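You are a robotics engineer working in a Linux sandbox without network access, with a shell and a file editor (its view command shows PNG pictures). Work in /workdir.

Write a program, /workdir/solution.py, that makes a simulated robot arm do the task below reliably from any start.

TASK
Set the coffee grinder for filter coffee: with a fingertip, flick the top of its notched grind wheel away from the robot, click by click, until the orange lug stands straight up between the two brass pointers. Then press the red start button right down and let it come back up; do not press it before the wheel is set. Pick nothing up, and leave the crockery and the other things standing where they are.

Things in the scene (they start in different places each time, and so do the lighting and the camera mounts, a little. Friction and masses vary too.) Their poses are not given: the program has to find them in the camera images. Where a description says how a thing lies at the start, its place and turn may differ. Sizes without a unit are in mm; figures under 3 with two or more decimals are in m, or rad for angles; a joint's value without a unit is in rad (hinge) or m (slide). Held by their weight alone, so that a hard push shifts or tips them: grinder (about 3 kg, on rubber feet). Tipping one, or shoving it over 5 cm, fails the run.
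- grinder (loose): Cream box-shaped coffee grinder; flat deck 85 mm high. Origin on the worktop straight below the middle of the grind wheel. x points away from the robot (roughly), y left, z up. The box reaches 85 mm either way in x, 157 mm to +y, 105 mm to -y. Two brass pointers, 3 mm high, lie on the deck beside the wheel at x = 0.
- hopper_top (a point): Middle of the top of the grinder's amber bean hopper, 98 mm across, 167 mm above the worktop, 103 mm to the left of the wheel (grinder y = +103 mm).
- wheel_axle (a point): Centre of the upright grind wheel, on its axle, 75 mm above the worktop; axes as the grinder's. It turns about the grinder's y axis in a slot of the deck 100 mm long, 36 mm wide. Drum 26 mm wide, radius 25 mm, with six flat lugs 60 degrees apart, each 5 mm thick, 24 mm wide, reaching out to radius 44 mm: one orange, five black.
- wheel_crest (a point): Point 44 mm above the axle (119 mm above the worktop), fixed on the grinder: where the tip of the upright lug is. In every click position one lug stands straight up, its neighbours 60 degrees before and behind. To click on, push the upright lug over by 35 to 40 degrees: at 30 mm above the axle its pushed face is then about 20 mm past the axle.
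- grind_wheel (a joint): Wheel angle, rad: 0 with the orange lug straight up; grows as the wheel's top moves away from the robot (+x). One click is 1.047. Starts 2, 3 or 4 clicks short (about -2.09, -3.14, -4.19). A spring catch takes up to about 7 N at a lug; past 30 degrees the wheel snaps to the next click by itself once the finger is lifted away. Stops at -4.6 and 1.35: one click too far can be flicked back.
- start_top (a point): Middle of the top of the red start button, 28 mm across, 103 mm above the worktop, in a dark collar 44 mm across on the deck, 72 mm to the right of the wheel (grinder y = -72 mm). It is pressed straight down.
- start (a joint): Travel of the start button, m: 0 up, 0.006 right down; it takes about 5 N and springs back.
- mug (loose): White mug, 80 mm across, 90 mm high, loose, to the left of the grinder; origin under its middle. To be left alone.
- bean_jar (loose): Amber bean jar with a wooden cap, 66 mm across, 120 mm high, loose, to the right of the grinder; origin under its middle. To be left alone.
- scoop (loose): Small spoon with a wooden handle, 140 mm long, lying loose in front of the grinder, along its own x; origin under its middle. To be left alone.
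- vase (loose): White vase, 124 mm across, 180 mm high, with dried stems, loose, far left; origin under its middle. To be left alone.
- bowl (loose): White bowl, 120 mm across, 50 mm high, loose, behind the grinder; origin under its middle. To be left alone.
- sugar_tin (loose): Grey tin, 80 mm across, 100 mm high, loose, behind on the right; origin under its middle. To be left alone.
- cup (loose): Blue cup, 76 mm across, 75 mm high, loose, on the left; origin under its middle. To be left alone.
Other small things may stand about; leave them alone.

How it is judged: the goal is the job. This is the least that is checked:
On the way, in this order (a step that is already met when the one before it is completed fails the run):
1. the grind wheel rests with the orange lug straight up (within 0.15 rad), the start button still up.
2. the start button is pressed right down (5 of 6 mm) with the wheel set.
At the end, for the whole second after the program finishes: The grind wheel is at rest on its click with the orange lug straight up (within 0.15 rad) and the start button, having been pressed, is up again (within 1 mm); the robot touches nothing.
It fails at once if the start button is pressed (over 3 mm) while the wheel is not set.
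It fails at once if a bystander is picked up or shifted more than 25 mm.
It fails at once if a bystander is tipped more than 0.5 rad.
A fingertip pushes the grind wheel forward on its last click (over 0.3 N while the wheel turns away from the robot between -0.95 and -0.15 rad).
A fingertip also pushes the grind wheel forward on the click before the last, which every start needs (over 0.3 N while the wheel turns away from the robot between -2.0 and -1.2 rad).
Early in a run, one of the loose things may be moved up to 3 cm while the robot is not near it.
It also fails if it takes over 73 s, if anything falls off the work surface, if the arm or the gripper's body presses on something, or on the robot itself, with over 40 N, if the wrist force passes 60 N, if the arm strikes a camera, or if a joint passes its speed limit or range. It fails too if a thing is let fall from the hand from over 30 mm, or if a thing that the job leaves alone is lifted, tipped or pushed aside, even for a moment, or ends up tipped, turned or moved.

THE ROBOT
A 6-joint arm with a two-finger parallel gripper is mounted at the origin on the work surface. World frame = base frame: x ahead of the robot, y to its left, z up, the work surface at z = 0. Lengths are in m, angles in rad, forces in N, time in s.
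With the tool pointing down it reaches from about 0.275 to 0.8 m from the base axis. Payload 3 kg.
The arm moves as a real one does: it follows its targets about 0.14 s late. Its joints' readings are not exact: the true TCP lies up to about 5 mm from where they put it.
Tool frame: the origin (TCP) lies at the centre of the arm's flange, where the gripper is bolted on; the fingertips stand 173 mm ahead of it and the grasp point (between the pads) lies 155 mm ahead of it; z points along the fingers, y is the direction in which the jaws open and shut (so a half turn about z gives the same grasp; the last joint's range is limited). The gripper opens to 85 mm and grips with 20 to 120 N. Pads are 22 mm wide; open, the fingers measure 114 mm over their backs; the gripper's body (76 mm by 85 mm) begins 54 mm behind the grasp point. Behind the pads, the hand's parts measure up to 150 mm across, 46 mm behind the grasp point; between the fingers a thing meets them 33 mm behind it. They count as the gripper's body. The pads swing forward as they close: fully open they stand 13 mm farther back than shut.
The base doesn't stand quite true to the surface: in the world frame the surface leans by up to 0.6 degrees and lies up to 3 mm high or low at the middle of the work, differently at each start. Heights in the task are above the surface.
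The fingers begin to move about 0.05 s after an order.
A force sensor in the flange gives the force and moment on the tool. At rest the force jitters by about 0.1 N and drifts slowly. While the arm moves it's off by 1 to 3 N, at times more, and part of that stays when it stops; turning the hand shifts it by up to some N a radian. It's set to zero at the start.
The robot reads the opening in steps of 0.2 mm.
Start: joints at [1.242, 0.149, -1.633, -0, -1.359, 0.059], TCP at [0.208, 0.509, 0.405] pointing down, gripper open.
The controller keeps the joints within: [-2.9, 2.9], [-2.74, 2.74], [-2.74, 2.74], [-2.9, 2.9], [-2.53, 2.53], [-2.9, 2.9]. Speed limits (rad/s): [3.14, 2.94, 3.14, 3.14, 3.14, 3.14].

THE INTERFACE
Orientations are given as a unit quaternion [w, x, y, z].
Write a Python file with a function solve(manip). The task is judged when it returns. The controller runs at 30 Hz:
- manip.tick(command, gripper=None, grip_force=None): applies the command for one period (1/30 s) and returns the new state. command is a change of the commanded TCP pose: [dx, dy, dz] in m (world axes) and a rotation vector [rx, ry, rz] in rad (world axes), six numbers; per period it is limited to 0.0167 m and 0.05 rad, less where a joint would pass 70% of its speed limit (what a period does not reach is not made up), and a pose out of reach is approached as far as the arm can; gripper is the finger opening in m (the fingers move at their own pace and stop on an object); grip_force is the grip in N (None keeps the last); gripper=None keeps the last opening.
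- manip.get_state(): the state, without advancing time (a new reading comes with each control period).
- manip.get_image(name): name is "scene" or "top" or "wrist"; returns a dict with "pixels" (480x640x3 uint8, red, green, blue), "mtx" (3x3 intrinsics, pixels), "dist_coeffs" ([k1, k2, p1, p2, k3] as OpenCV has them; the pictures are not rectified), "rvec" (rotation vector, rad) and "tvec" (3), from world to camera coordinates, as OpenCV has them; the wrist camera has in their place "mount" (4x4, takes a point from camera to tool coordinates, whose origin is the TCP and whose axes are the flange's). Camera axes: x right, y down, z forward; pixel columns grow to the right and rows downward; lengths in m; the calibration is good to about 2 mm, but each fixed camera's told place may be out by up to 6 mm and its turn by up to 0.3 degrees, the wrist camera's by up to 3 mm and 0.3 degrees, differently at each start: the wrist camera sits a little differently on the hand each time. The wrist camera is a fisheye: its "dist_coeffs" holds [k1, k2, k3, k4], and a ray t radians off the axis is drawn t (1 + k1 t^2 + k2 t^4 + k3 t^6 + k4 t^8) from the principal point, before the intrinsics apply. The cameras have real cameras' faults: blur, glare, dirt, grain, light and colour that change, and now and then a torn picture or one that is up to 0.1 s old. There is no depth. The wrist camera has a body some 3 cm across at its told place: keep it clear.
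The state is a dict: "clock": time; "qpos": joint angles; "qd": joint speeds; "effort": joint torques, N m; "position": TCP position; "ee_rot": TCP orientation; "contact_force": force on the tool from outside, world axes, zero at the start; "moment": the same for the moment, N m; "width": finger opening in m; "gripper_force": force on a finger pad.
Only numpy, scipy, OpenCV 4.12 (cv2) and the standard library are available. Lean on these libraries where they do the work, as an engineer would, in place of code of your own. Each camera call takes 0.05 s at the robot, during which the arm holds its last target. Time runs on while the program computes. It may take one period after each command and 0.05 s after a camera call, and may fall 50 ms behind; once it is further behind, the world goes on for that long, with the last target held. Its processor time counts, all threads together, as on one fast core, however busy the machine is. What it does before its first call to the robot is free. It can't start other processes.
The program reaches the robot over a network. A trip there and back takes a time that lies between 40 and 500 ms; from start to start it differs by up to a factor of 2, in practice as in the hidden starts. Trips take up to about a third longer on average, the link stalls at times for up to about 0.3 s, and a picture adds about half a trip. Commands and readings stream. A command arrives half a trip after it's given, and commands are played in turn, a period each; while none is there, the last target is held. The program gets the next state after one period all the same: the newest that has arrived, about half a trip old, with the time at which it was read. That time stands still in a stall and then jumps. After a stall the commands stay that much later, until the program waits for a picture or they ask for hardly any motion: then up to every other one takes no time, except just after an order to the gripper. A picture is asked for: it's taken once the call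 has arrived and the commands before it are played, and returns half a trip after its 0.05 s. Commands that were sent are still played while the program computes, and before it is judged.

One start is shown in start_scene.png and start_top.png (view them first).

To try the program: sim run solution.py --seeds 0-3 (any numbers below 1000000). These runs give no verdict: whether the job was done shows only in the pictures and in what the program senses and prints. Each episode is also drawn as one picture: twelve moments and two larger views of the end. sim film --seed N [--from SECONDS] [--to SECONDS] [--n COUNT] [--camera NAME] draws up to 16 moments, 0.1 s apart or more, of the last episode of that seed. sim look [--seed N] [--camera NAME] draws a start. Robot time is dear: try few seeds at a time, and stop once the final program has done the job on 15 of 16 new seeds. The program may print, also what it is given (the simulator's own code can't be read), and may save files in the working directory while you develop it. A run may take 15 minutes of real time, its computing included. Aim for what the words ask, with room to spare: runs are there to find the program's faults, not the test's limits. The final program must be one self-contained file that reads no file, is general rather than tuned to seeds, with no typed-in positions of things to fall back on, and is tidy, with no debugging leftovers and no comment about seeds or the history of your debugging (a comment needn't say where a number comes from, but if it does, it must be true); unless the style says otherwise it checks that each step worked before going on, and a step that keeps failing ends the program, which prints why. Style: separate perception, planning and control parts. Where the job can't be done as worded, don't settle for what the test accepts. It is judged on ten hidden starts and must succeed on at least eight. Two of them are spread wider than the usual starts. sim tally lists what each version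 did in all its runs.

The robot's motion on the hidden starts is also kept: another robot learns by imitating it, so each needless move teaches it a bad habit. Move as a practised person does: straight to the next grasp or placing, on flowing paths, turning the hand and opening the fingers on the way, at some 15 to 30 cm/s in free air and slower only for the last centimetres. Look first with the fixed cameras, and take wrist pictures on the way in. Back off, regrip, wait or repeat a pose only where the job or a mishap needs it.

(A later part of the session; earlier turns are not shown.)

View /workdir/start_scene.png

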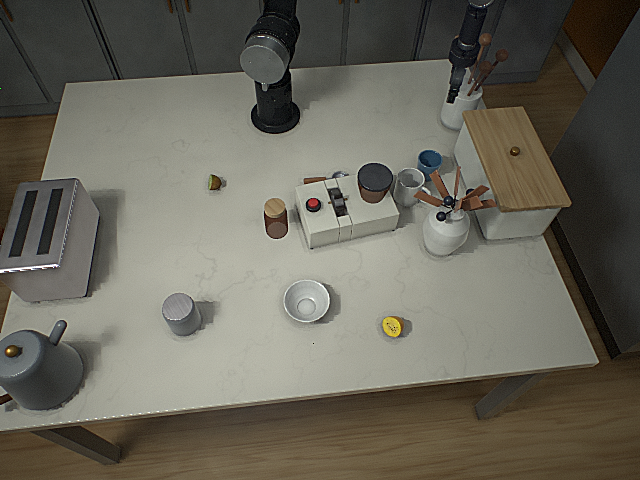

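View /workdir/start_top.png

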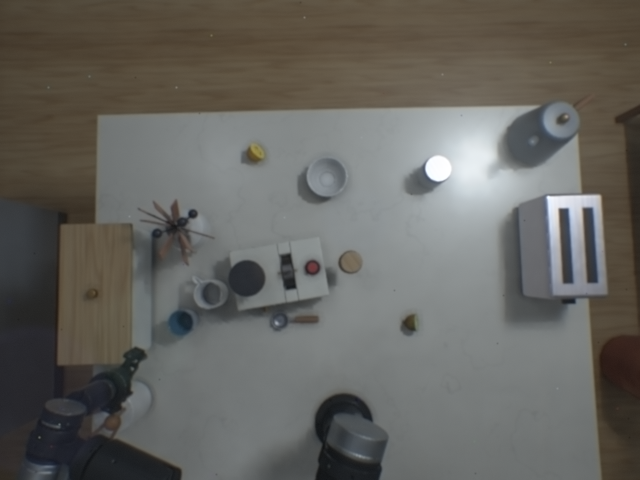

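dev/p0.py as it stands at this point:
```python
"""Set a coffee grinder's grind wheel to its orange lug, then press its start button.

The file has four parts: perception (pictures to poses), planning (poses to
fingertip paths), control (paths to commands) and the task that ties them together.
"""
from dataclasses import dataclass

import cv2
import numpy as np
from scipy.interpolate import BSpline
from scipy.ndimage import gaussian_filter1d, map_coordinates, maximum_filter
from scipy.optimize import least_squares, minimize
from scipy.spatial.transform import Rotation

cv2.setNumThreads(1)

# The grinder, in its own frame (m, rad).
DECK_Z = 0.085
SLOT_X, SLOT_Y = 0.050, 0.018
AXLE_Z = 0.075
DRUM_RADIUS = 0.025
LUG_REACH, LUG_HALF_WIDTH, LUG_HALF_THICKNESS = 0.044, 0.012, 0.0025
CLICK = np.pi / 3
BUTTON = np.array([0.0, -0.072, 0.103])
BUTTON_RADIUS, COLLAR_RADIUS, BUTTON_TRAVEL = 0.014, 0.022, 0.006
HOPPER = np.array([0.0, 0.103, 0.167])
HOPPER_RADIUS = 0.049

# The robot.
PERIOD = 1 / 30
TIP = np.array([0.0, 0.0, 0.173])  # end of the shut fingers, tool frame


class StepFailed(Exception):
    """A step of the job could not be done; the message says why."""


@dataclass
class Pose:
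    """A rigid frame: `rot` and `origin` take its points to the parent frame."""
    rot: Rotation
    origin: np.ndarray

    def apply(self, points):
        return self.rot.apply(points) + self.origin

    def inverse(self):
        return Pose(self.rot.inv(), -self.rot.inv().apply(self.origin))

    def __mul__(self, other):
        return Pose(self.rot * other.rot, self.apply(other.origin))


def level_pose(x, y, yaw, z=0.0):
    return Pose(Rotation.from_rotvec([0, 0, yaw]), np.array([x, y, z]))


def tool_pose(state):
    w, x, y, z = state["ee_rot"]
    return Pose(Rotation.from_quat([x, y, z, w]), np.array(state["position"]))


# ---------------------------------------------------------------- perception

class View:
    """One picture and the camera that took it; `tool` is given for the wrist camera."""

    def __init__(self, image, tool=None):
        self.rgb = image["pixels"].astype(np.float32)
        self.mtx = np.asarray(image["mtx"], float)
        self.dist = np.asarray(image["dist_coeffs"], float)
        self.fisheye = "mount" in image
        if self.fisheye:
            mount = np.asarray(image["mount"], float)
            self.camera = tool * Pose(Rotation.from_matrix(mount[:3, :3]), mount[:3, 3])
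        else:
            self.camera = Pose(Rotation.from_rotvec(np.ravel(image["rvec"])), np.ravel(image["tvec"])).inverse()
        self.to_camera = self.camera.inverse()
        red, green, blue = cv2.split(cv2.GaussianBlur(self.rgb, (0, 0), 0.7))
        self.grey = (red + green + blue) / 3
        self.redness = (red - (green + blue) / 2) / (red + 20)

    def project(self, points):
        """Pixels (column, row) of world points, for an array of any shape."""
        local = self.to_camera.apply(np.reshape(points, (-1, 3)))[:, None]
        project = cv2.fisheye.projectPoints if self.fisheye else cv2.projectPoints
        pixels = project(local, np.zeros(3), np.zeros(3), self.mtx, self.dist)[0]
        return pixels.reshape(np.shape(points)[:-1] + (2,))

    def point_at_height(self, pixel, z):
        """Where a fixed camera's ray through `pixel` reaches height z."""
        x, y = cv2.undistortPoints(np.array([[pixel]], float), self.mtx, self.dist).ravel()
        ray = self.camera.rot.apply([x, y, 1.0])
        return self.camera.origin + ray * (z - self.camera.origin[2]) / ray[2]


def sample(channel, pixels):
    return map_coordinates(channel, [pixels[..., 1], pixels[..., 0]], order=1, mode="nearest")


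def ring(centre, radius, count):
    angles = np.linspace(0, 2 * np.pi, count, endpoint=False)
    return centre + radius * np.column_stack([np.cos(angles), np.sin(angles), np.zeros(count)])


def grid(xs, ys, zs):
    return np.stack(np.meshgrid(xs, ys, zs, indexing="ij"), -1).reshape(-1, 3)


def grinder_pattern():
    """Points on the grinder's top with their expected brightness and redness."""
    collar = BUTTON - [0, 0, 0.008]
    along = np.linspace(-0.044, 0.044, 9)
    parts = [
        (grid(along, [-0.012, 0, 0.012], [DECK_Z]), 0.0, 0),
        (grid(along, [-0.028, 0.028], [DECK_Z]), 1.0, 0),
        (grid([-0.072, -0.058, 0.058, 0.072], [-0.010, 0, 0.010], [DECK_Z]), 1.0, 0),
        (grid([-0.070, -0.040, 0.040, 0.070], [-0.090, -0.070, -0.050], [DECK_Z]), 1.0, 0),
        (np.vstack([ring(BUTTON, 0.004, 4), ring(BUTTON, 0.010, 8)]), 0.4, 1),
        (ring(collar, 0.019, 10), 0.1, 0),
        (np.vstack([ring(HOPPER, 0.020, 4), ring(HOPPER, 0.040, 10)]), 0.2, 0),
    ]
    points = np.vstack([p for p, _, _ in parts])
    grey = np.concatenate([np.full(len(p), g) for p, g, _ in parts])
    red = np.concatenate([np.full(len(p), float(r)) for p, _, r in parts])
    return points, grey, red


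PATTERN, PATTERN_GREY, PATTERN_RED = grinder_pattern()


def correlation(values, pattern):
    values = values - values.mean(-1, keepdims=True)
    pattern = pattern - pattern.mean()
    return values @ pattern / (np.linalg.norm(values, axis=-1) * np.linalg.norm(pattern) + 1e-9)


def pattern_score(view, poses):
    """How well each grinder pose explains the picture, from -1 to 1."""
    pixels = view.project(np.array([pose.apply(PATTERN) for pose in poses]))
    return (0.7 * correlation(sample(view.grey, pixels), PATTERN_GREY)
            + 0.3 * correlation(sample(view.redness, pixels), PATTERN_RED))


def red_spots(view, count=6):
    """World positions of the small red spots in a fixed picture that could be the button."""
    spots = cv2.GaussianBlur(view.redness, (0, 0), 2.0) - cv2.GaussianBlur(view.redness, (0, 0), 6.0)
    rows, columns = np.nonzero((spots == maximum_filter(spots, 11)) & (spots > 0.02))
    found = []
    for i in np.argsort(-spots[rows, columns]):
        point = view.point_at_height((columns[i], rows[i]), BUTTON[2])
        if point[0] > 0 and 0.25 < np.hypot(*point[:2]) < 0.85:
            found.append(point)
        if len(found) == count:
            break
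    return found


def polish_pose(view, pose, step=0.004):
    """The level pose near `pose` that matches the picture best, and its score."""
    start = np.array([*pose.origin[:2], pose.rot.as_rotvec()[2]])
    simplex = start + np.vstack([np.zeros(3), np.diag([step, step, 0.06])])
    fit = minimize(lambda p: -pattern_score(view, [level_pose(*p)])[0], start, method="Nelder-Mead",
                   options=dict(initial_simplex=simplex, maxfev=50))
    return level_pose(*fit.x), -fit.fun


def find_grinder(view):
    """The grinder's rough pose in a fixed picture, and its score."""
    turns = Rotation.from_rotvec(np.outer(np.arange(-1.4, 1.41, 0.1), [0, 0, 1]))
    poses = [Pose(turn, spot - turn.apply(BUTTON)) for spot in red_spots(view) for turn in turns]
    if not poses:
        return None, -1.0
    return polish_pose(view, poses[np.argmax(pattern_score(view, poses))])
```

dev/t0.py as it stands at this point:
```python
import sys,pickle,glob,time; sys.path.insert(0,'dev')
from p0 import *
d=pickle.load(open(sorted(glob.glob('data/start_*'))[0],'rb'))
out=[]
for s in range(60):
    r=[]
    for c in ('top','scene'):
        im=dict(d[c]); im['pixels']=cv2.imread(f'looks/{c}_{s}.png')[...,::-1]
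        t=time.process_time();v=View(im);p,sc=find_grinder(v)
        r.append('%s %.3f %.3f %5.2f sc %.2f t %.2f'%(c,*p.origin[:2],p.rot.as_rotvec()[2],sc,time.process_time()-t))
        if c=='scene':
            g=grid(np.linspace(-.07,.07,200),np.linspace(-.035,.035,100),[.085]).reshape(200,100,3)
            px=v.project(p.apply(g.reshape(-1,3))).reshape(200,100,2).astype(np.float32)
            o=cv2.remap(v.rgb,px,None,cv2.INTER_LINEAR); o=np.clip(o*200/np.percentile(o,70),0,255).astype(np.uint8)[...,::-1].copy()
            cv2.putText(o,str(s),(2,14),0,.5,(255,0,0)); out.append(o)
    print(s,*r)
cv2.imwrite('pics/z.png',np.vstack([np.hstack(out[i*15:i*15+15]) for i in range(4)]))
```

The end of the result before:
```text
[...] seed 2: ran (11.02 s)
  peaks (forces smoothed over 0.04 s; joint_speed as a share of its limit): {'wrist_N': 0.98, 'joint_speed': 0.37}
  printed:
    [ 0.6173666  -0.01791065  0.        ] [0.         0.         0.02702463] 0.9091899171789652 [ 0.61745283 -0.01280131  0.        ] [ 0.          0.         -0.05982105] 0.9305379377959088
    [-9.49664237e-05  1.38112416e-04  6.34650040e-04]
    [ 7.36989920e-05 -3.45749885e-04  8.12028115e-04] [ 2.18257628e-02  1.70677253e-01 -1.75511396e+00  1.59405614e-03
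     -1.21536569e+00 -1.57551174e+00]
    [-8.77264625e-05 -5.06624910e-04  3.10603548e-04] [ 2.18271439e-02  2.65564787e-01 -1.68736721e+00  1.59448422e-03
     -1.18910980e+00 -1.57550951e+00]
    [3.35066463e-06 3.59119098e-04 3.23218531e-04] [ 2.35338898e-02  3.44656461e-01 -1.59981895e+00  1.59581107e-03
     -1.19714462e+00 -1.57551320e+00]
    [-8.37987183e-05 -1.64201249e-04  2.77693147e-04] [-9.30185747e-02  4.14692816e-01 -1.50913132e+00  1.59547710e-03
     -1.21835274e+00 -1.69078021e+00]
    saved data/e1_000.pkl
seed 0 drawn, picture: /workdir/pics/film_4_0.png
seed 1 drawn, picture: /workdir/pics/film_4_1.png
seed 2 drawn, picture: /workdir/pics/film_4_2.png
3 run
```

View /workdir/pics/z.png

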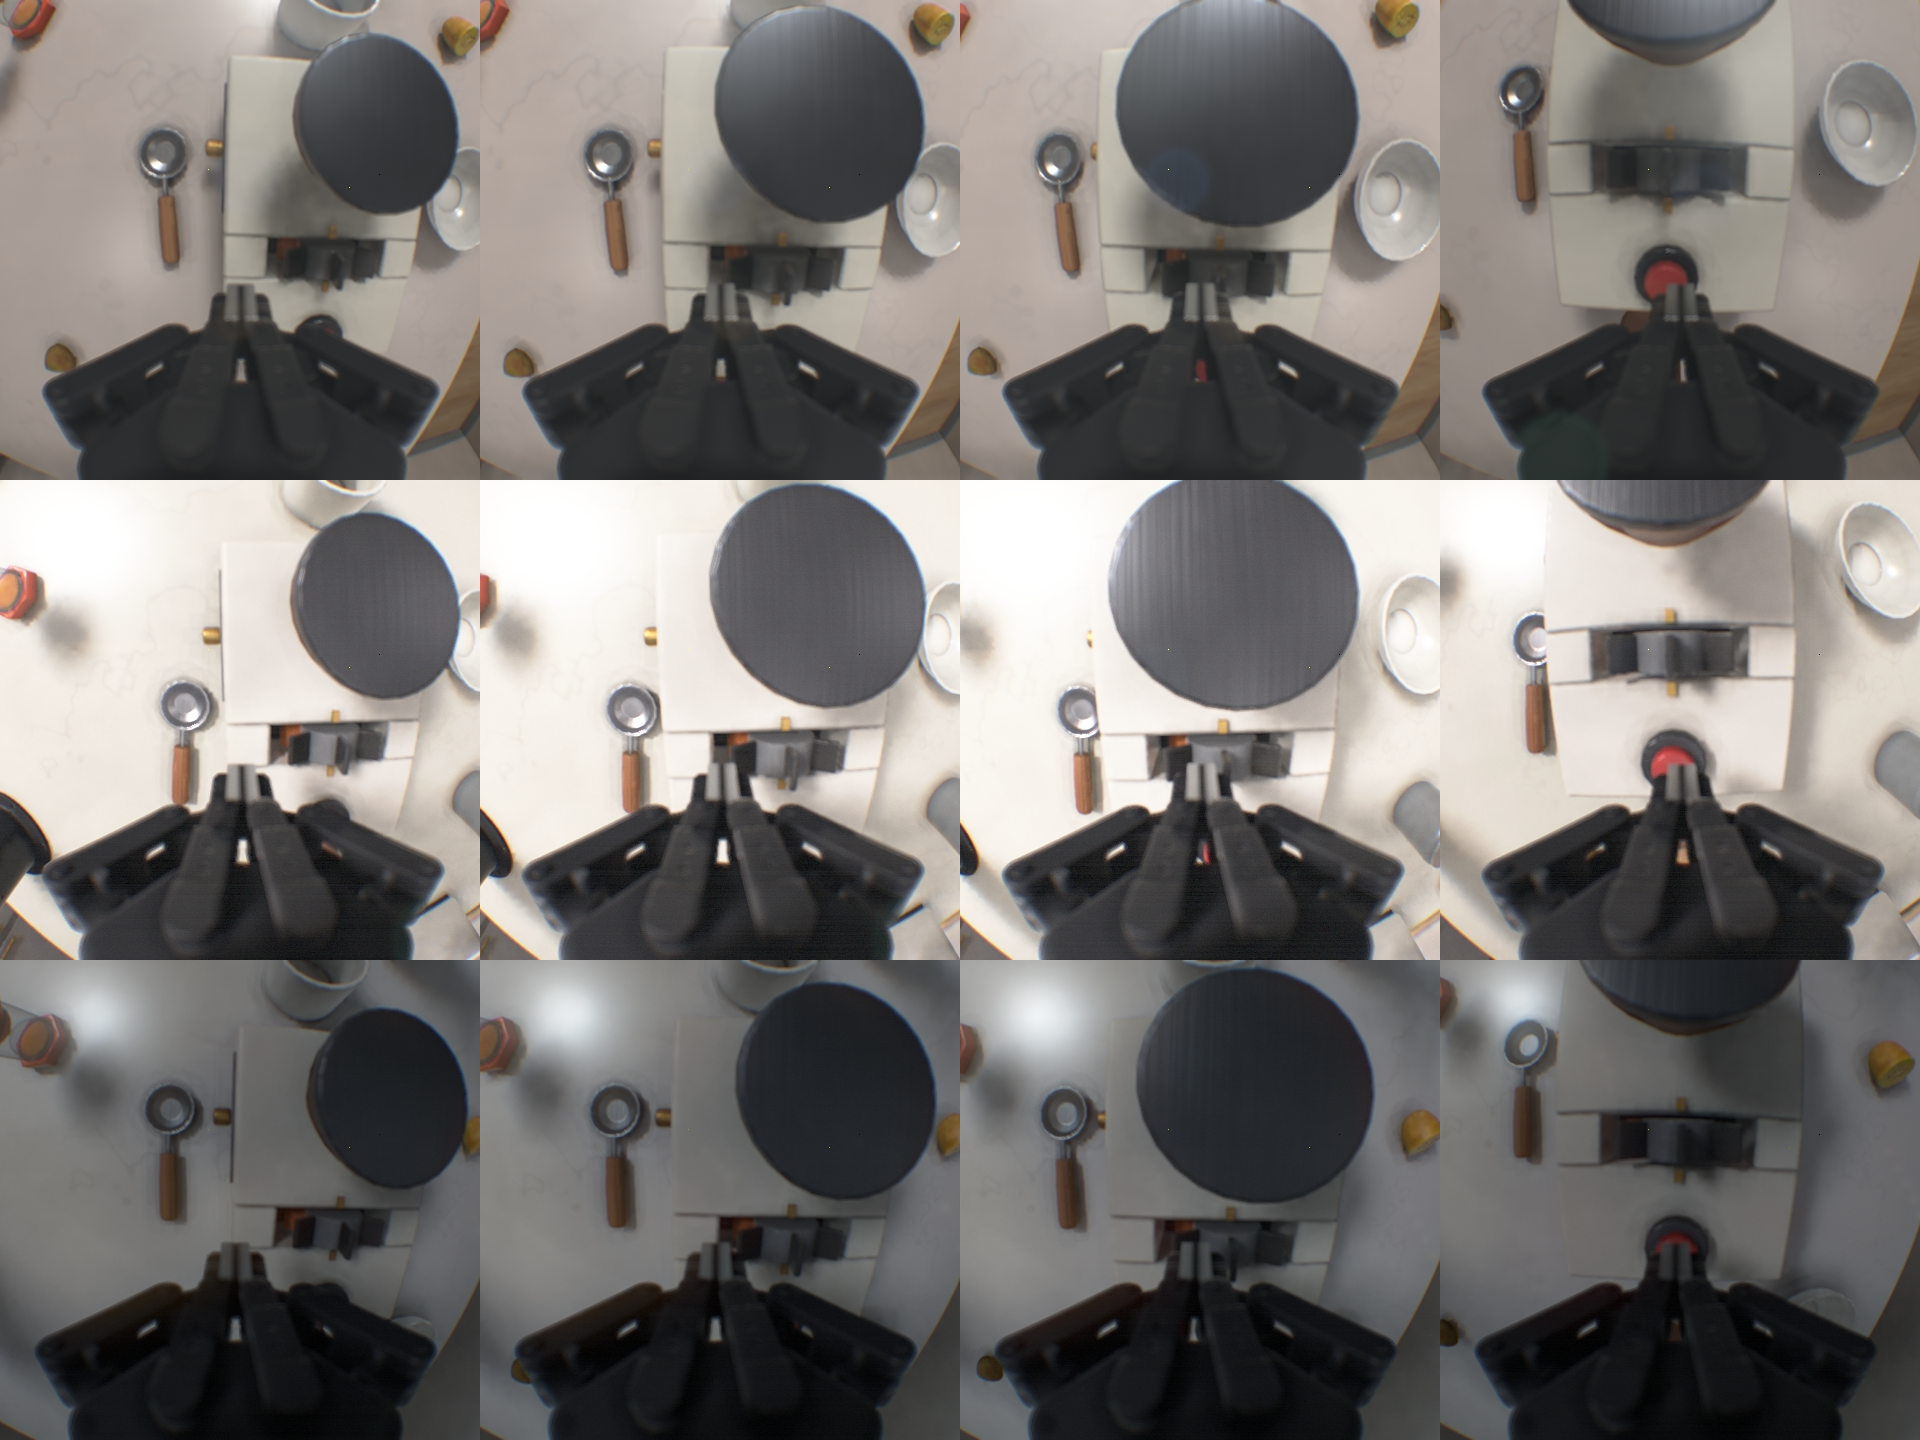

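```bash
cd /workdir; cat > dev/p1.py <<'E'


def clear_of_hand(pixels):
    """True for wrist pixels inside the picture and above the outline of the shut hand."""
    column, row = pixels[..., 0], pixels[..., 1]
    side = np.abs(column - 320) - 48
    outline = np.where(side < 0, 274, 304 + 0.38 * side)
    return (row > 6) & (row < outline) & (column > 6) & (column < 633)


def search_grinder(view, guess):
    """The grinder's pose in a wrist picture to a few mm, up to 5 cm from `guess`, and its score."""
    pose = guess
    for span, count, yaws in ((0.056, 15, [0.0]), (0.009, 7, [-0.08, -0.04, 0.0, 0.04, 0.08])):
        steps = np.linspace(-span, span, count)
        offsets = grid(steps, steps, yaws)
        x, y, yaw = offsets.T[:, :, None]
        px, py, pz = PATTERN.T
        points = np.stack([x + px * np.cos(yaw) - py * np.sin(yaw),
                           y + px * np.sin(yaw) + py * np.cos(yaw), pz + 0 * x], -1)
        pixels = view.project(pose.apply(points.reshape(-1, 3))).reshape(len(offsets), -1, 2)
        scores = correlation(np.log(sample(view.grey, pixels) + 10), PATTERN_GREY, clear_of_hand(pixels))
        pose = pose * level_pose(*offsets[np.argmax(scores)])
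    return pose, scores.max()


def grinder_edges():
    """Points on dark-to-light edges of the grinder, and the direction to the light side."""
    points, outward = [], []
    along = np.r_[np.linspace(-0.046, -0.008, 10), np.linspace(0.008, 0.046, 10)]
    for side in (-1, 1):
        points += [grid(along, [side * SLOT_Y], [DECK_Z]),
                   grid([side * SLOT_X], np.linspace(-0.014, 0.014, 12), [DECK_Z])]
        outward += [np.tile([0, side, 0], (20, 1)), np.tile([side, 0, 0], (12, 1))]
    points.append(ring(HOPPER, HOPPER_RADIUS, 48))
    outward.append(ring(np.zeros(3), 1.0, 48))
    return np.vstack(points), np.vstack(outward).astype(float)


EDGE_POINTS, EDGE_OUTWARD = grinder_edges()


def match_edges(view, pose, reach):
    """Look `reach` pixels across each model edge; return the points seen, their pixels and normals."""
    pixels = view.project(pose.apply(EDGE_POINTS))
    along = view.project(pose.apply(EDGE_POINTS + 0.001 * np.cross([0, 0, 1], EDGE_OUTWARD))) - pixels
    along /= np.linalg.norm(along, axis=1, keepdims=True)
    normals = along[:, ::-1] * [-1, 1]
    offsets = np.arange(-reach - 2, reach + 2.01, 0.25)
    lines = pixels[:, None] + offsets[:, None] * normals[:, None]
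    profiles = sum(sample(view.grey, lines + shift * along[:, None]) for shift in (-1, 0, 1))
    slopes = gaussian_filter1d(profiles, 3, axis=1, order=1)
    peak = slopes.argmax(1)
    contrast = slopes.max(1) / (profiles.mean(1) + 30)
    seen = (np.abs(offsets[peak]) <= reach) & (contrast > 0.01) & clear_of_hand(pixels)
    return EDGE_POINTS[seen], lines[np.arange(len(peak)), peak][seen], normals[seen]


def fit_grinder(view, guess):
    """The grinder's full pose from its edges in a wrist picture, and the share of edges that agree."""
    def moved(p):
        return guess * Pose(Rotation.from_rotvec(p[3:]), p[:3])

    def misses(p):
        return np.sum((view.project(moved(p).apply(points)) - pixels) * normals, axis=1)

    def residuals(p):
        return np.r_[np.sign(m := misses(p)) * np.sqrt(np.log1p((m / soft) ** 2)) * soft, p[3:5] / 0.004]

    p = np.zeros(6)
    for reach, soft in ((10, 3.0), (5, 1.0), (3, 0.7)):
        points, pixels, normals = match_edges(view, moved(p), reach)
        if len(points) < 20:
            return guess, 0.0
        p = least_squares(residuals, p, x_scale=[0.001] * 3 + [0.01] * 3, max_nfev=8).x
    return moved(p), np.sum(np.abs(misses(p)) < 1.5) / clear_of_hand(view.project(moved(p).apply(EDGE_POINTS))).sum()
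E
python - <<'E'
s=open('dev/p0.py').read()
a=s.index('def correlation'); b=s.index('def pattern_score')
s=s[:a]+'''def correlation(values, pattern, visible=True):
    """Normalised correlation of each row of `values` with `pattern`, over the visible points."""
    weights = np.broadcast_to(visible, values.shape)
    count = weights.sum(-1, keepdims=True) + 1e-9
    a, b = (weights * (v - (weights * v).sum(-1, keepdims=True) / count) for v in (values, pattern))
    return (a * b).sum(-1) / (np.linalg.norm(a, axis=-1) * np.linalg.norm(b, axis=-1) + 1e-9)


'''+s[b:]
open('dev/p0.py','w').write(s)
E
cat > dev/t1.py <<'E'
exec(open('dev/p0.py').read()+open('dev/p1.py').read())
import pickle,glob,time
rows=[]
for f in sorted(glob.glob('data/e1_*')):
    d=pickle.load(open(f,'rb')); g,_=find_grinder(View(d['images'][0][1])); row=[]
    print(d['images'][2][1]['mount'][:3,3],d['images'][2][1]['mtx'][:2].ravel())
    for n,im,st,k in d['images'][2:]:
        t=time.process_time();v=View(im,tool_pose(st)); p,sc=search_grinder(v,g); q,sh=fit_grinder(v,p);t=time.process_time()-t
        print(np.round(p.origin*1e3,1),'%.2f'%sc,np.round(q.apply([0,0,.1])*1e3,1),np.round(np.degrees(q.rot.as_rotvec()),2),'%.2f t %.3f'%(sh,t))
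        o=cv2.resize(im['pixels'][:340,180:540,::-1],None,fx=2.5,fy=2.5,interpolation=cv2.INTER_CUBIC); o=np.clip(o*(200/np.percentile(o,80)),0,255).astype(np.uint8)
        for px in v.project(q.apply(np.vstack([EDGE_POINTS,ring(BUTTON,.014,20),ring(BUTTON-[0,0,.018],.022,20),grid([-.0025,.0025],[-.012,.012],[.119]),grid([-.085,.085],[-.105,-.05,.05,.157],[.085])]))): cv2.circle(o,tuple(np.round((px-[180,0]+.5)*2.5-.5).astype(int)),1,(0,255,0),-1)
        row.append(o)
    rows.append(np.hstack([row[1],row[4]]))
cv2.imwrite('pics/z.png',np.vstack(rows[:2]))
E
python dev/t1.py
```

View /workdir/pics/z.png

```text
[ 7.40351421e-02 -6.28614892e-05  3.05308658e-02] [298.56    0.    316.316   0.    298.7   240.844]
[609.6 -26.1   0. ] 0.93 [610.8 -26.3 100.9] [-0.08 -0.09  0.54] 0.76 t 0.027
[609.5 -23.1   0. ] 0.91 [613.  -26.1  97.9] [-0.16  0.    0.44] 0.75 t 0.025
[608.6 -26.2   0. ] 0.87 [613.1 -25.9  98.5] [-0.16 -0.06  0.19] 0.83 t 0.025
[615.5 -23.    0. ] 0.86 [613.6 -25.9  98. ] [-0.1  -0.17  0.43] 0.84 t 0.025
[606.6 -26.2   0. ] 0.91 [612.1 -26.3 104.8] [-0.02  0.03  2.52] 0.50 t 0.025
[ 7.40304788e-02 -6.41171572e-05  3.05221184e-02] [298.56    0.    316.316   0.    298.7   240.844]
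[495.4 -48.8   0. ] 0.93 [492.2 -45.7 101.8] [-6.000e-02 -2.000e-02 -2.807e+01] 0.81 t 0.022
[494.8 -51.9   0. ] 0.92 [494.  -46.2 101.8] [ -0.25   0.06 -27.21] 0.83 t 0.024
[486.9 -47.6   0. ] 0.92 [494.5 -45.9 102.1] [ -0.25   0.12 -27.45] 0.86 t 0.024
[488.7 -48.6   0. ] 0.95 [494.5 -46.1 102.2] [ -0.36   0.08 -27.34] 0.82 t 0.024
[494.2 -44.7   0. ] 0.94 [492.1 -44.8 108.6] [ 3.000e-02 -1.000e-02 -2.757e+01] 0.68 t 0.023
[ 7.40302235e-02 -6.32658340e-05  3.05259582e-02] [298.56    0.    316.316   0.    298.7   240.844]
[599.3 119.5   0. ] 0.93 [600.6 116.7  98.9] [ 0.01 -0.06  8.04] 0.90 t 0.023
[599.3 119.5   0. ] 0.91 [602.1 117.5  98.1] [-0.24  0.05  8.27] 0.80 t 0.023
[596.9 116.    0. ] 0.92 [602.2 117.8  98.6] [-0.28  0.03  7.9 ] 0.85 t 0.024
[599.3 119.5   0. ] 0.95 [602.1 117.7  98.9] [-0.45  0.07  7.95] 0.92 t 0.024
[602.8 117.1   0. ] 0.93 [600.  117.3 105.6] [ 0.12 -0.05  6.49] 0.60 t 0.025
```

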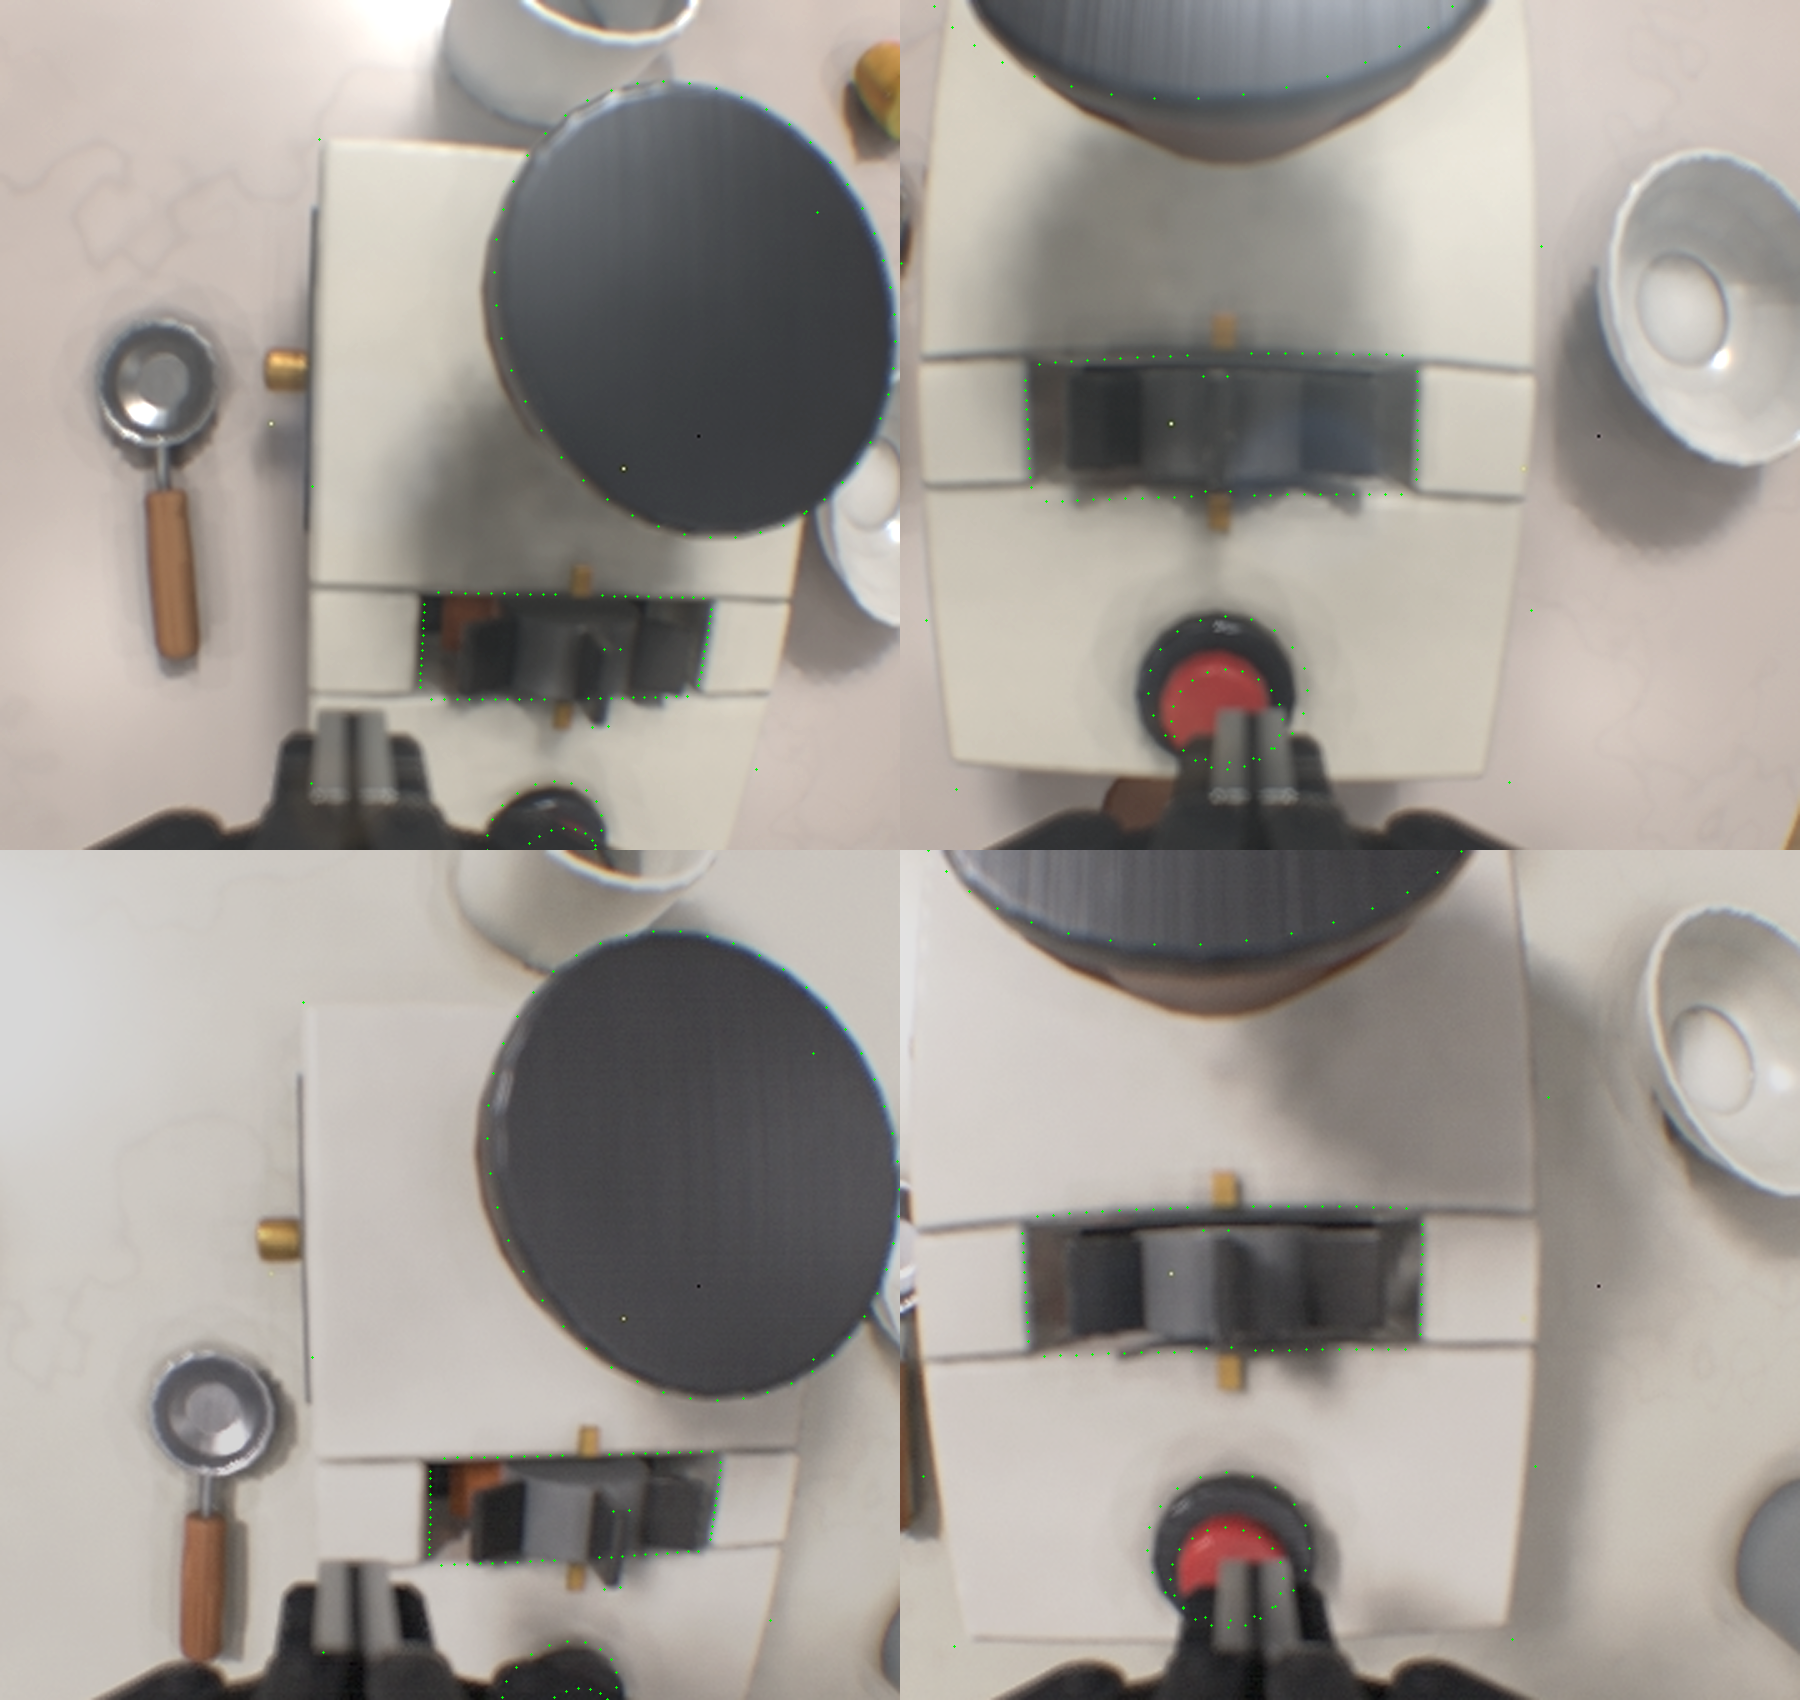

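```bash
cd /workdir; cat > dev/t2.py <<'E'
exec(open('dev/p0.py').read()+open('dev/p1.py').read())
import pickle,glob,time
np.set_printoptions(suppress=True,precision=2,linewidth=150)
D=[pickle.load(open(f,'rb')) for f in sorted(glob.glob('data/e1_*'))]
def model(th,cam):
    sx,syp,sym,lr,lz,lzb,cr,cz=th
    P=[];O=[];L=[]
    along = np.r_[np.linspace(-0.046, -0.008, 10), np.linspace(0.008, 0.046, 10)]
    for side in (-1,1):
        P+=[grid(along,[syp if side>0 else -sym],[DECK_Z]),grid([side*sx],np.linspace(-.014,.014,12),[DECK_Z])]
        O+=[np.tile([0,side,0],(20,1)),np.tile([side,0,0],(12,1))]; L+=[np.full(20,side+1),np.full(12,side+2)]
    o=ring(np.zeros(3),1.,48); p=ring(HOPPER,lr,48); f=((cam-ring(HOPPER,.049,48))*o).sum(1); p[:,2]=np.where(f<0,lz,lzb); P.append(p);O.append(o);L.append(np.where(f<0,4,np.where(f<.04,5,9)))
    o=ring(np.zeros(3),1.,24); p=ring(BUTTON,cr,24); f=((cam-ring(BUTTON,.022,24))*o).sum(1); p[:,2]=np.where(f<0,cz,DECK_Z); P.append(p);O.append(o);L.append(np.where(f<0,7,6))
    return np.vstack(P),np.vstack(O).astype(float),np.concatenate(L)
th0=np.array([.051,.019,.019,.049,.166,.160,.022,.095])
S=[]
for d in D:
    g,_=find_grinder(View(d['images'][0][1])); vs=[View(im,tool_pose(st)) for n,im,st,k in d['images'][2:]]
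    q=fit_grinder(vs[0],search_grinder(vs[0],g)[0])[0]; S.append((q,vs,[v.camera for v in vs],[q.inverse().apply(v.camera.origin) for v in vs]))
x=np.r_[th0,np.zeros(12*len(S))]
def setup(x,i):
    q,vs,cams,cl=S[i]; p=x[8+12*i:20+12*i]
    for v,c in zip(vs,cams): v.to_camera=(c*Pose(Rotation.from_rotvec(p[9:]),p[6:9])).inverse()
    return q*Pose(Rotation.from_rotvec(p[3:6]),p[:3]),vs,cl
for reach in (6,4,3,3):
    M=[]
    for i in range(len(S)):
        q,vs,cl=setup(x,i)
        for j,v in enumerate(vs):
            EDGE_POINTS,EDGE_OUTWARD,L=model(x[:8],cl[j]); p,px,n=match_edges(v,q,reach)
            idx=np.array([np.argmin(np.abs(EDGE_POINTS-a).sum(1)) for a in p]); k=L[idx]!=9; M.append((i,j,idx[k],px[k],n[k],L[idx][k]))
    def res(x,split=False):
        r=[]
        for i in range(len(S)):
            q,vs,cl=setup(x,i)
            for ii,j,idx,px,n,L in M:
                if ii==i: r.append(((vs[j].project(q.apply(model(x[:8],cl[j])[0][idx]))-px)*n).sum(1))
        if split: return r
        pr=x[8:].reshape(-1,12)
        return np.r_[np.concatenate(r),(pr[:,6:9]/.002).ravel(),(pr[:,9:]/.004).ravel()]
    x=least_squares(res,x,loss='cauchy',f_scale=.7,x_scale=.001).x
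    print(x[:8]*1e3)
for i in range(len(S)): q,_,_=setup(x,i); print(q.apply([0,0,.1])*1e3,np.degrees(q.rot.as_rotvec()),x[14+12*i:20+12*i]*1e3)
for (i,j,idx,px,n,L),r in zip(M,res(x,True)): print(i,j,' '.join('%d:%5.2f/%.2f(%2d)'%(l,np.median(r[L==l]),np.std(r[L==l]),(L==l).sum()) for l in range(8) if (L==l).any()))
E
python dev/t2.py
```

```text
[ 51.13  18.65  17.5   48.54 165.28 148.77  21.03  98.39]
[ 51.13  18.69  17.53  48.45 165.32 147.57  21.03  98.46]
[ 51.09  18.73  17.47  48.44 165.17 147.45  21.05  98.56]
[ 51.1   18.7   17.53  48.45 165.16 147.46  20.99  98.66]
[613.22 -24.34 100.19] [0.65 0.25 0.22] [ 0.07 -0.08 -0.03  6.61  6.02 -1.9 ]
[494.16 -43.41 103.82] [  0.88   0.76 -27.93] [ 0.03 -0.03  0.   13.94  0.49  8.39]
[601.64 119.67 100.82] [0.4  1.   7.91] [ 0.01 -0.04 -0.01 10.58  6.05  3.72]
0 0 0:-0.62/1.37(18) 1: 0.01/0.34(12) 2: 0.25/0.61(20) 3: 0.01/0.18(12) 4: 0.01/0.62(28) 5: 0.62/0.71(14) 6: 0.35/0.40(10) 7: 0.47/0.34( 5)
0 1 0: 0.13/1.39(12) 1: 0.01/0.28(11) 2: 0.01/0.66(20) 3: 0.75/0.35(12) 4: 0.50/0.56(31) 5: 0.12/0.79(12) 6:-0.37/0.22( 4)
0 2 0:-0.37/1.42( 8) 1: 0.63/0.81( 8) 2: 0.26/0.80(20) 3: 0.25/0.58(12) 4:-0.48/0.43(41) 5: 0.37/0.13( 2)
0 3 0:-0.24/1.43( 6) 1:-0.01/0.29(12) 2:-0.12/0.57(20) 3:-0.24/0.55(12) 4: 0.00/0.43(41)
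0 4 0:-1.46/1.56(15) 1:-0.51/0.48(12) 2:-0.77/0.61(19) 3: 0.00/0.37(12) 5: 0.25/1.21(11) 6:-0.03/0.26(10) 7:-0.58/0.00( 1)
1 0 0: 0.49/0.80(18) 1:-0.00/0.33(12) 2: 0.15/0.34(20) 3:-0.12/0.29(12) 4: 0.01/0.24(33) 5: 0.48/0.38(15) 6: 0.39/0.68(10) 7:-0.26/0.41( 5)
1 1 0: 0.00/1.23(17) 1:-0.24/0.42( 9) 2: 0.01/0.44(20) 3: 0.49/0.42(12) 4: 0.37/0.67(34) 5:-0.24/0.64(13) 6:-1.00/0.32( 3)
1 2 0:-0.63/1.54(10) 1: 0.01/0.18( 4) 2:-0.24/0.55(20) 3: 0.36/0.48(12) 4:-0.50/0.48(44)
1 3 0:-0.52/1.74( 7) 1:-0.00/0.42(12) 2:-0.23/0.51(20) 3:-0.13/0.43(12) 4: 0.02/0.48(39)
1 4 0: 0.03/1.22(13) 1:-0.64/0.39(12) 2: 0.25/0.37(20) 3: 0.02/0.40(12) 5: 0.00/1.35(11) 6: 0.70/0.99( 9)
2 0 0: 0.28/0.78(17) 1: 0.02/0.26(12) 2: 0.23/0.30(20) 3:-0.25/0.26(12) 4:-0.00/0.26(32) 5: 0.52/0.41(11) 6: 0.49/0.80( 9) 7:-0.54/0.28( 4)
2 1 0: 0.25/0.84(15) 1:-0.24/0.31( 8) 2:-0.24/0.36(20) 3: 0.37/0.36(12) 4: 0.49/0.59(34) 5:-0.27/1.36(14)
2 2 0:-0.50/1.63( 9) 1: 1.49/0.37( 4) 2:-0.11/0.48(20) 3: 0.38/0.64(12) 4:-0.28/0.41(41) 5: 1.71/0.53( 7)
2 3 0:-0.23/1.19( 7) 1: 0.23/0.11( 4) 2: 0.00/0.44(20) 3: 0.39/0.66(12) 4: 0.00/0.35(47)
2 4 0:-0.08/1.54(16) 1:-0.25/0.36(12) 2:-0.28/1.24(14) 3:-0.27/0.44(12) 4: 0.25/1.34( 3) 5:-0.22/1.36(11) 6: 0.23/1.12( 9)
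```

```bash
cd /workdir; python - <<'E'
s=open('dev/p1.py').read()
a=s.index('def grinder_edges'); b=s.index('def fit_grinder')
s=s[:a]+'''def grinder_edges(eye):
    """Points on the dark-to-light outlines seen from `eye`, and the directions to their light sides.

    The sizes are those of the outlines as pictures show them, bevels included.
    """
    across = np.linspace(-0.014, 0.014, 12)
    points = [grid([-0.0511], across, [DECK_Z]), grid([0.0511], across, [DECK_Z]),
              grid(np.r_[np.linspace(-0.046, -0.008, 10), np.linspace(0.008, 0.046, 10)], [0.0187], [DECK_Z])]
    outward = [np.tile(direction, (len(p), 1)) for p, direction in zip(points, ([-1, 0, 0], [1, 0, 0], [0, 1, 0]))]
    # A round part shows its top rim on the side away from the eye and its foot on the near side.
    for centre, radius, count, side in (([0, HOPPER[1], 0.1652], 0.0485, 48, -1),
                                        ([0, BUTTON[1], 0.0985], 0.021, 24, -1),
                                        ([0, BUTTON[1], DECK_Z], 0.021, 24, 1)):
        rim, radial = ring(np.array(centre), radius, count), ring(np.zeros(3), 1.0, count)
        keep = side * np.sum((eye - rim) * radial, axis=1) > 0
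        points.append(rim[keep])
        outward.append(radial[keep])
    return np.vstack(points), np.vstack(outward)


def match_edges(view, pose, reach):
    """Look `reach` pixels across each outline.

    Returns the model points seen, their pixels and normals, and how many were in view.
    """
    points, outward = grinder_edges(pose.inverse().apply(view.camera.origin))
    pixels = view.project(pose.apply(points))
    along = view.project(pose.apply(points + 0.001 * np.cross([0, 0, 1], outward))) - pixels
    along /= np.linalg.norm(along, axis=1, keepdims=True)
    normals = along[:, ::-1] * [-1, 1]
    offsets = np.arange(-reach - 2, reach + 2.01, 0.25)
    lines = pixels[:, None] + offsets[:, None] * normals[:, None]
    profiles = sum(sample(view.grey, lines + shift * along[:, None]) for shift in (-1, 0, 1))
    slopes = gaussian_filter1d(profiles, 3, axis=1, order=1)
    peak = slopes.argmax(1)
    contrast = slopes.max(1) / (profiles.mean(1) + 30)
    in_view = clear_of_hand(pixels)
    seen = in_view & (np.abs(offsets[peak]) <= reach) & (contrast > 0.01)
    return points[seen], lines[np.arange(len(peak)), peak][seen], normals[seen], in_view.sum()


'''+s[b:]
s=s.replace("points, pixels, normals = match","points, pixels, normals, in_view = match").replace("clear_of_hand(view.project(moved(p).apply(EDGE_POINTS))).sum()","in_view")
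open('dev/p1.py','w').write(s)
E
sed -i 's/EDGE_POINTS,ring/grinder_edges(q.inverse().apply(v.camera.origin))[0],ring/' dev/t1.py; python dev/t1.py
cat dev/p0.py dev/p1.py dev/rec.py > dev/e2.py; cat >> dev/e2.py <<'E'
DOWN=Rotation.from_matrix([[0,1,0],[1,0,0],[0,0,-1]])
def solve(m):
    m=Rec(m); cur=tool_pose(m.get_state()); marks={}
    g,sc=find_grinder(View(m.get_image('top'))); m.get_image('scene')
    R=g.rot*DOWN
    def go(p,T,hold=8):
        nonlocal cur
        tgt=g.apply(p)-R.apply(TIP); n=int(T*30); dr=(R*cur.rot.inv()).as_rotvec(); dp=tgt-cur.origin
        u=np.linspace(0,1,n+1); s=np.diff(10*u**3-15*u**4+6*u**5)
        for k in s: m.tick(np.r_[dp*k,dr*k],0.0)
        for k in range(hold): m.tick(np.zeros(6))
        cur=Pose(R,tgt)
    def look():
        im=m.get_image('wrist'); v=View(im,tool_pose(m.get_state())); q,sh=fit_grinder(v,search_grinder(v,g)[0]); print(q.apply([0,0,.1]),q.rot.as_rotvec(),sh); return q
    go([-.07,-.02,.18],2.8); g=look(); R=g.rot*DOWN
    go([-.024,0,.135],.7,0)
    for T in (1.5,.6):
        go([-.024,0,.108],.5,3); go([.018,0,.108],T,3); go([.018,0,.135],.5,3); 
        if T>1: go([-.024,0,.135],.5); look()
    go([0,-.072,.125],.8); look()
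    go([0,-.072,.108],.5); f0=m.get_state()['contact_force'][2]
    for i in range(200):
        s=m.tick([0,0,-.0001,0,0,0]); cur.origin[2]-=.0001
        if s['contact_force'][2]-f0>14: break
    for i in range(15): m.tick(np.zeros(6))
    go([0,-.072,.135],.6); look()
    m.save('e2',g=(g.rot.as_rotvec(),g.origin))
E
sim run dev/e2.py --seeds 0-1
cat > dev/plot.py <<'E'
import sys,pickle,numpy as np,cv2
exec(open('dev/p0.py').read())
def series(f):
    d=pickle.load(open(f,'rb')); g=Pose(Rotation.from_rotvec(d['g'][0]),d['g'][1]); gi=g.inverse()
    t=np.array([s['clock'] for c,s in d['ticks']]); p=np.array([gi.apply(tool_pose(s).apply(TIP)) for c,s in d['ticks']]); F=gi.rot.apply(np.array([s['contact_force'] for c,s in d['ticks']]))
    return d,t,p,F
E
python -c "import matplotlib"
```

```text
[ 7.40351421e-02 -6.28614892e-05  3.05308658e-02] [298.56    0.    316.316   0.    298.7   240.844]
[609.6 -26.1   0. ] 0.93 [611.6 -26.6 100.2] [ 0.07  0.08 -0.22] 0.92 t 0.028
[609.5 -23.1   0. ] 0.91 [611.7 -26.1  99.9] [ 0.16  0.11 -0.12] 0.95 t 0.026
[608.6 -26.2   0. ] 0.87 [611.7 -25.8 100.6] [ 0.19  0.09 -0.34] 0.89 t 0.027
[615.5 -23.    0. ] 0.86 [611.8 -25.8 100.5] [ 0.14  0.05 -0.37] 0.99 t 0.025
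[606.6 -26.2   0. ] 0.91 [612.  -25.1 101. ] [-0.    0.05 -0.04] 0.98 t 0.027
[ 7.40304788e-02 -6.41171572e-05  3.05221184e-02] [298.56    0.    316.316   0.    298.7   240.844]
[495.4 -48.8   0. ] 0.93 [492.6 -46.  104.7] [ 2.000e-02  1.900e-01 -2.756e+01] 1.00 t 0.025
[494.8 -51.9   0. ] 0.92 [492.8 -45.4 103.9] [  0.05   0.18 -27.8 ] 0.97 t 0.025
[486.9 -47.6   0. ] 0.92 [492.9 -45.  104.4] [  0.05   0.14 -28.19] 0.94 t 0.027
[488.7 -48.6   0. ] 0.95 [493.  -45.2 104.6] [ -0.06   0.18 -28.12] 0.95 t 0.026
[494.2 -44.7   0. ] 0.94 [491.9 -45.3 104.8] [-1.000e-02  7.000e-02 -2.728e+01] 0.93 t 0.024
[ 7.40302235e-02 -6.32658340e-05  3.05259582e-02] [298.56    0.    316.316   0.    298.7   240.844]
[599.3 119.5   0. ] 0.93 [600.5 116.6 101.3] [-0.03  0.2   7.99] 1.00 t 0.024
[599.3 119.5   0. ] 0.91 [600.4 117.4 100.5] [-0.01  0.19  7.65] 0.97 t 0.024
[596.9 116.    0. ] 0.92 [600.9 117.7 100.9] [-0.06  0.2   7.43] 0.93 t 0.025
[599.3 119.5   0. ] 0.95 [600.4 117.6 101.2] [-0.17  0.18  7.18] 0.95 t 0.026
[602.8 117.1   0. ] 0.93 [600.1 117.1 101.7] [-0.05 -0.01  7.08] 0.75 t 0.025
seed 0: ran (20.13 s, 0.05 s of it while the program computed)
  peaks (forces smoothed over 0.04 s; joint_speed as a share of its limit): {'wrist_N': 26.32, 'joint_speed': 0.3}
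  printed:
    [ 0.49276178 -0.04586014  0.10453886] [-2.40542057e-04  3.04899052e-03 -4.82674536e-01] 0.967032967032967
    [ 0.49270364 -0.04504533  0.10427286] [-0.00056971  0.00532612 -0.48881034] 0.9493670886075949
    [ 0.49229464 -0.04496696  0.10456768] [ 1.64505403e-04  3.94266810e-03 -4.79831641e-01] 0.9090909090909091
    [ 0.49230153 -0.04510735  0.10537602] [ 2.73326417e-04  4.01101323e-03 -4.77017050e-01] 0.8947368421052632
    saved data/e2_000.pkl
seed 1: ran (21.12 s, 0.05 s of it while the program computed)
  peaks (forces smoothed over 0.04 s; joint_speed as a share of its limit): {'wrist_N': 24.7, 'joint_speed': 0.34}
  printed:
    [0.6006173  0.11692715 0.10102637] [-0.00152295  0.00370226  0.13592987] 0.9550561797752809
    [0.59937482 0.11923081 0.10028547] [-0.00400859  0.00555298  0.1296239 ] 0.95
    [0.60008135 0.1176002  0.10136686] [-0.00159017  0.00453136  0.13896479] 0.8909090909090909
    [0.60036752 0.11751063 0.10197518] [-0.00135938  0.00494825  0.14717094] 0.9649122807017544
    saved data/e2_001.pkl
seed 0 drawn, picture: /workdir/pics/film_6_0.png
seed 1 drawn, picture: /workdir/pics/film_6_1.png
2 run
Traceback (most recent call last):
  File "<string>", line 1, in <module>
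    import matplotlib
ModuleNotFoundError: No module named 'matplotlib'
```

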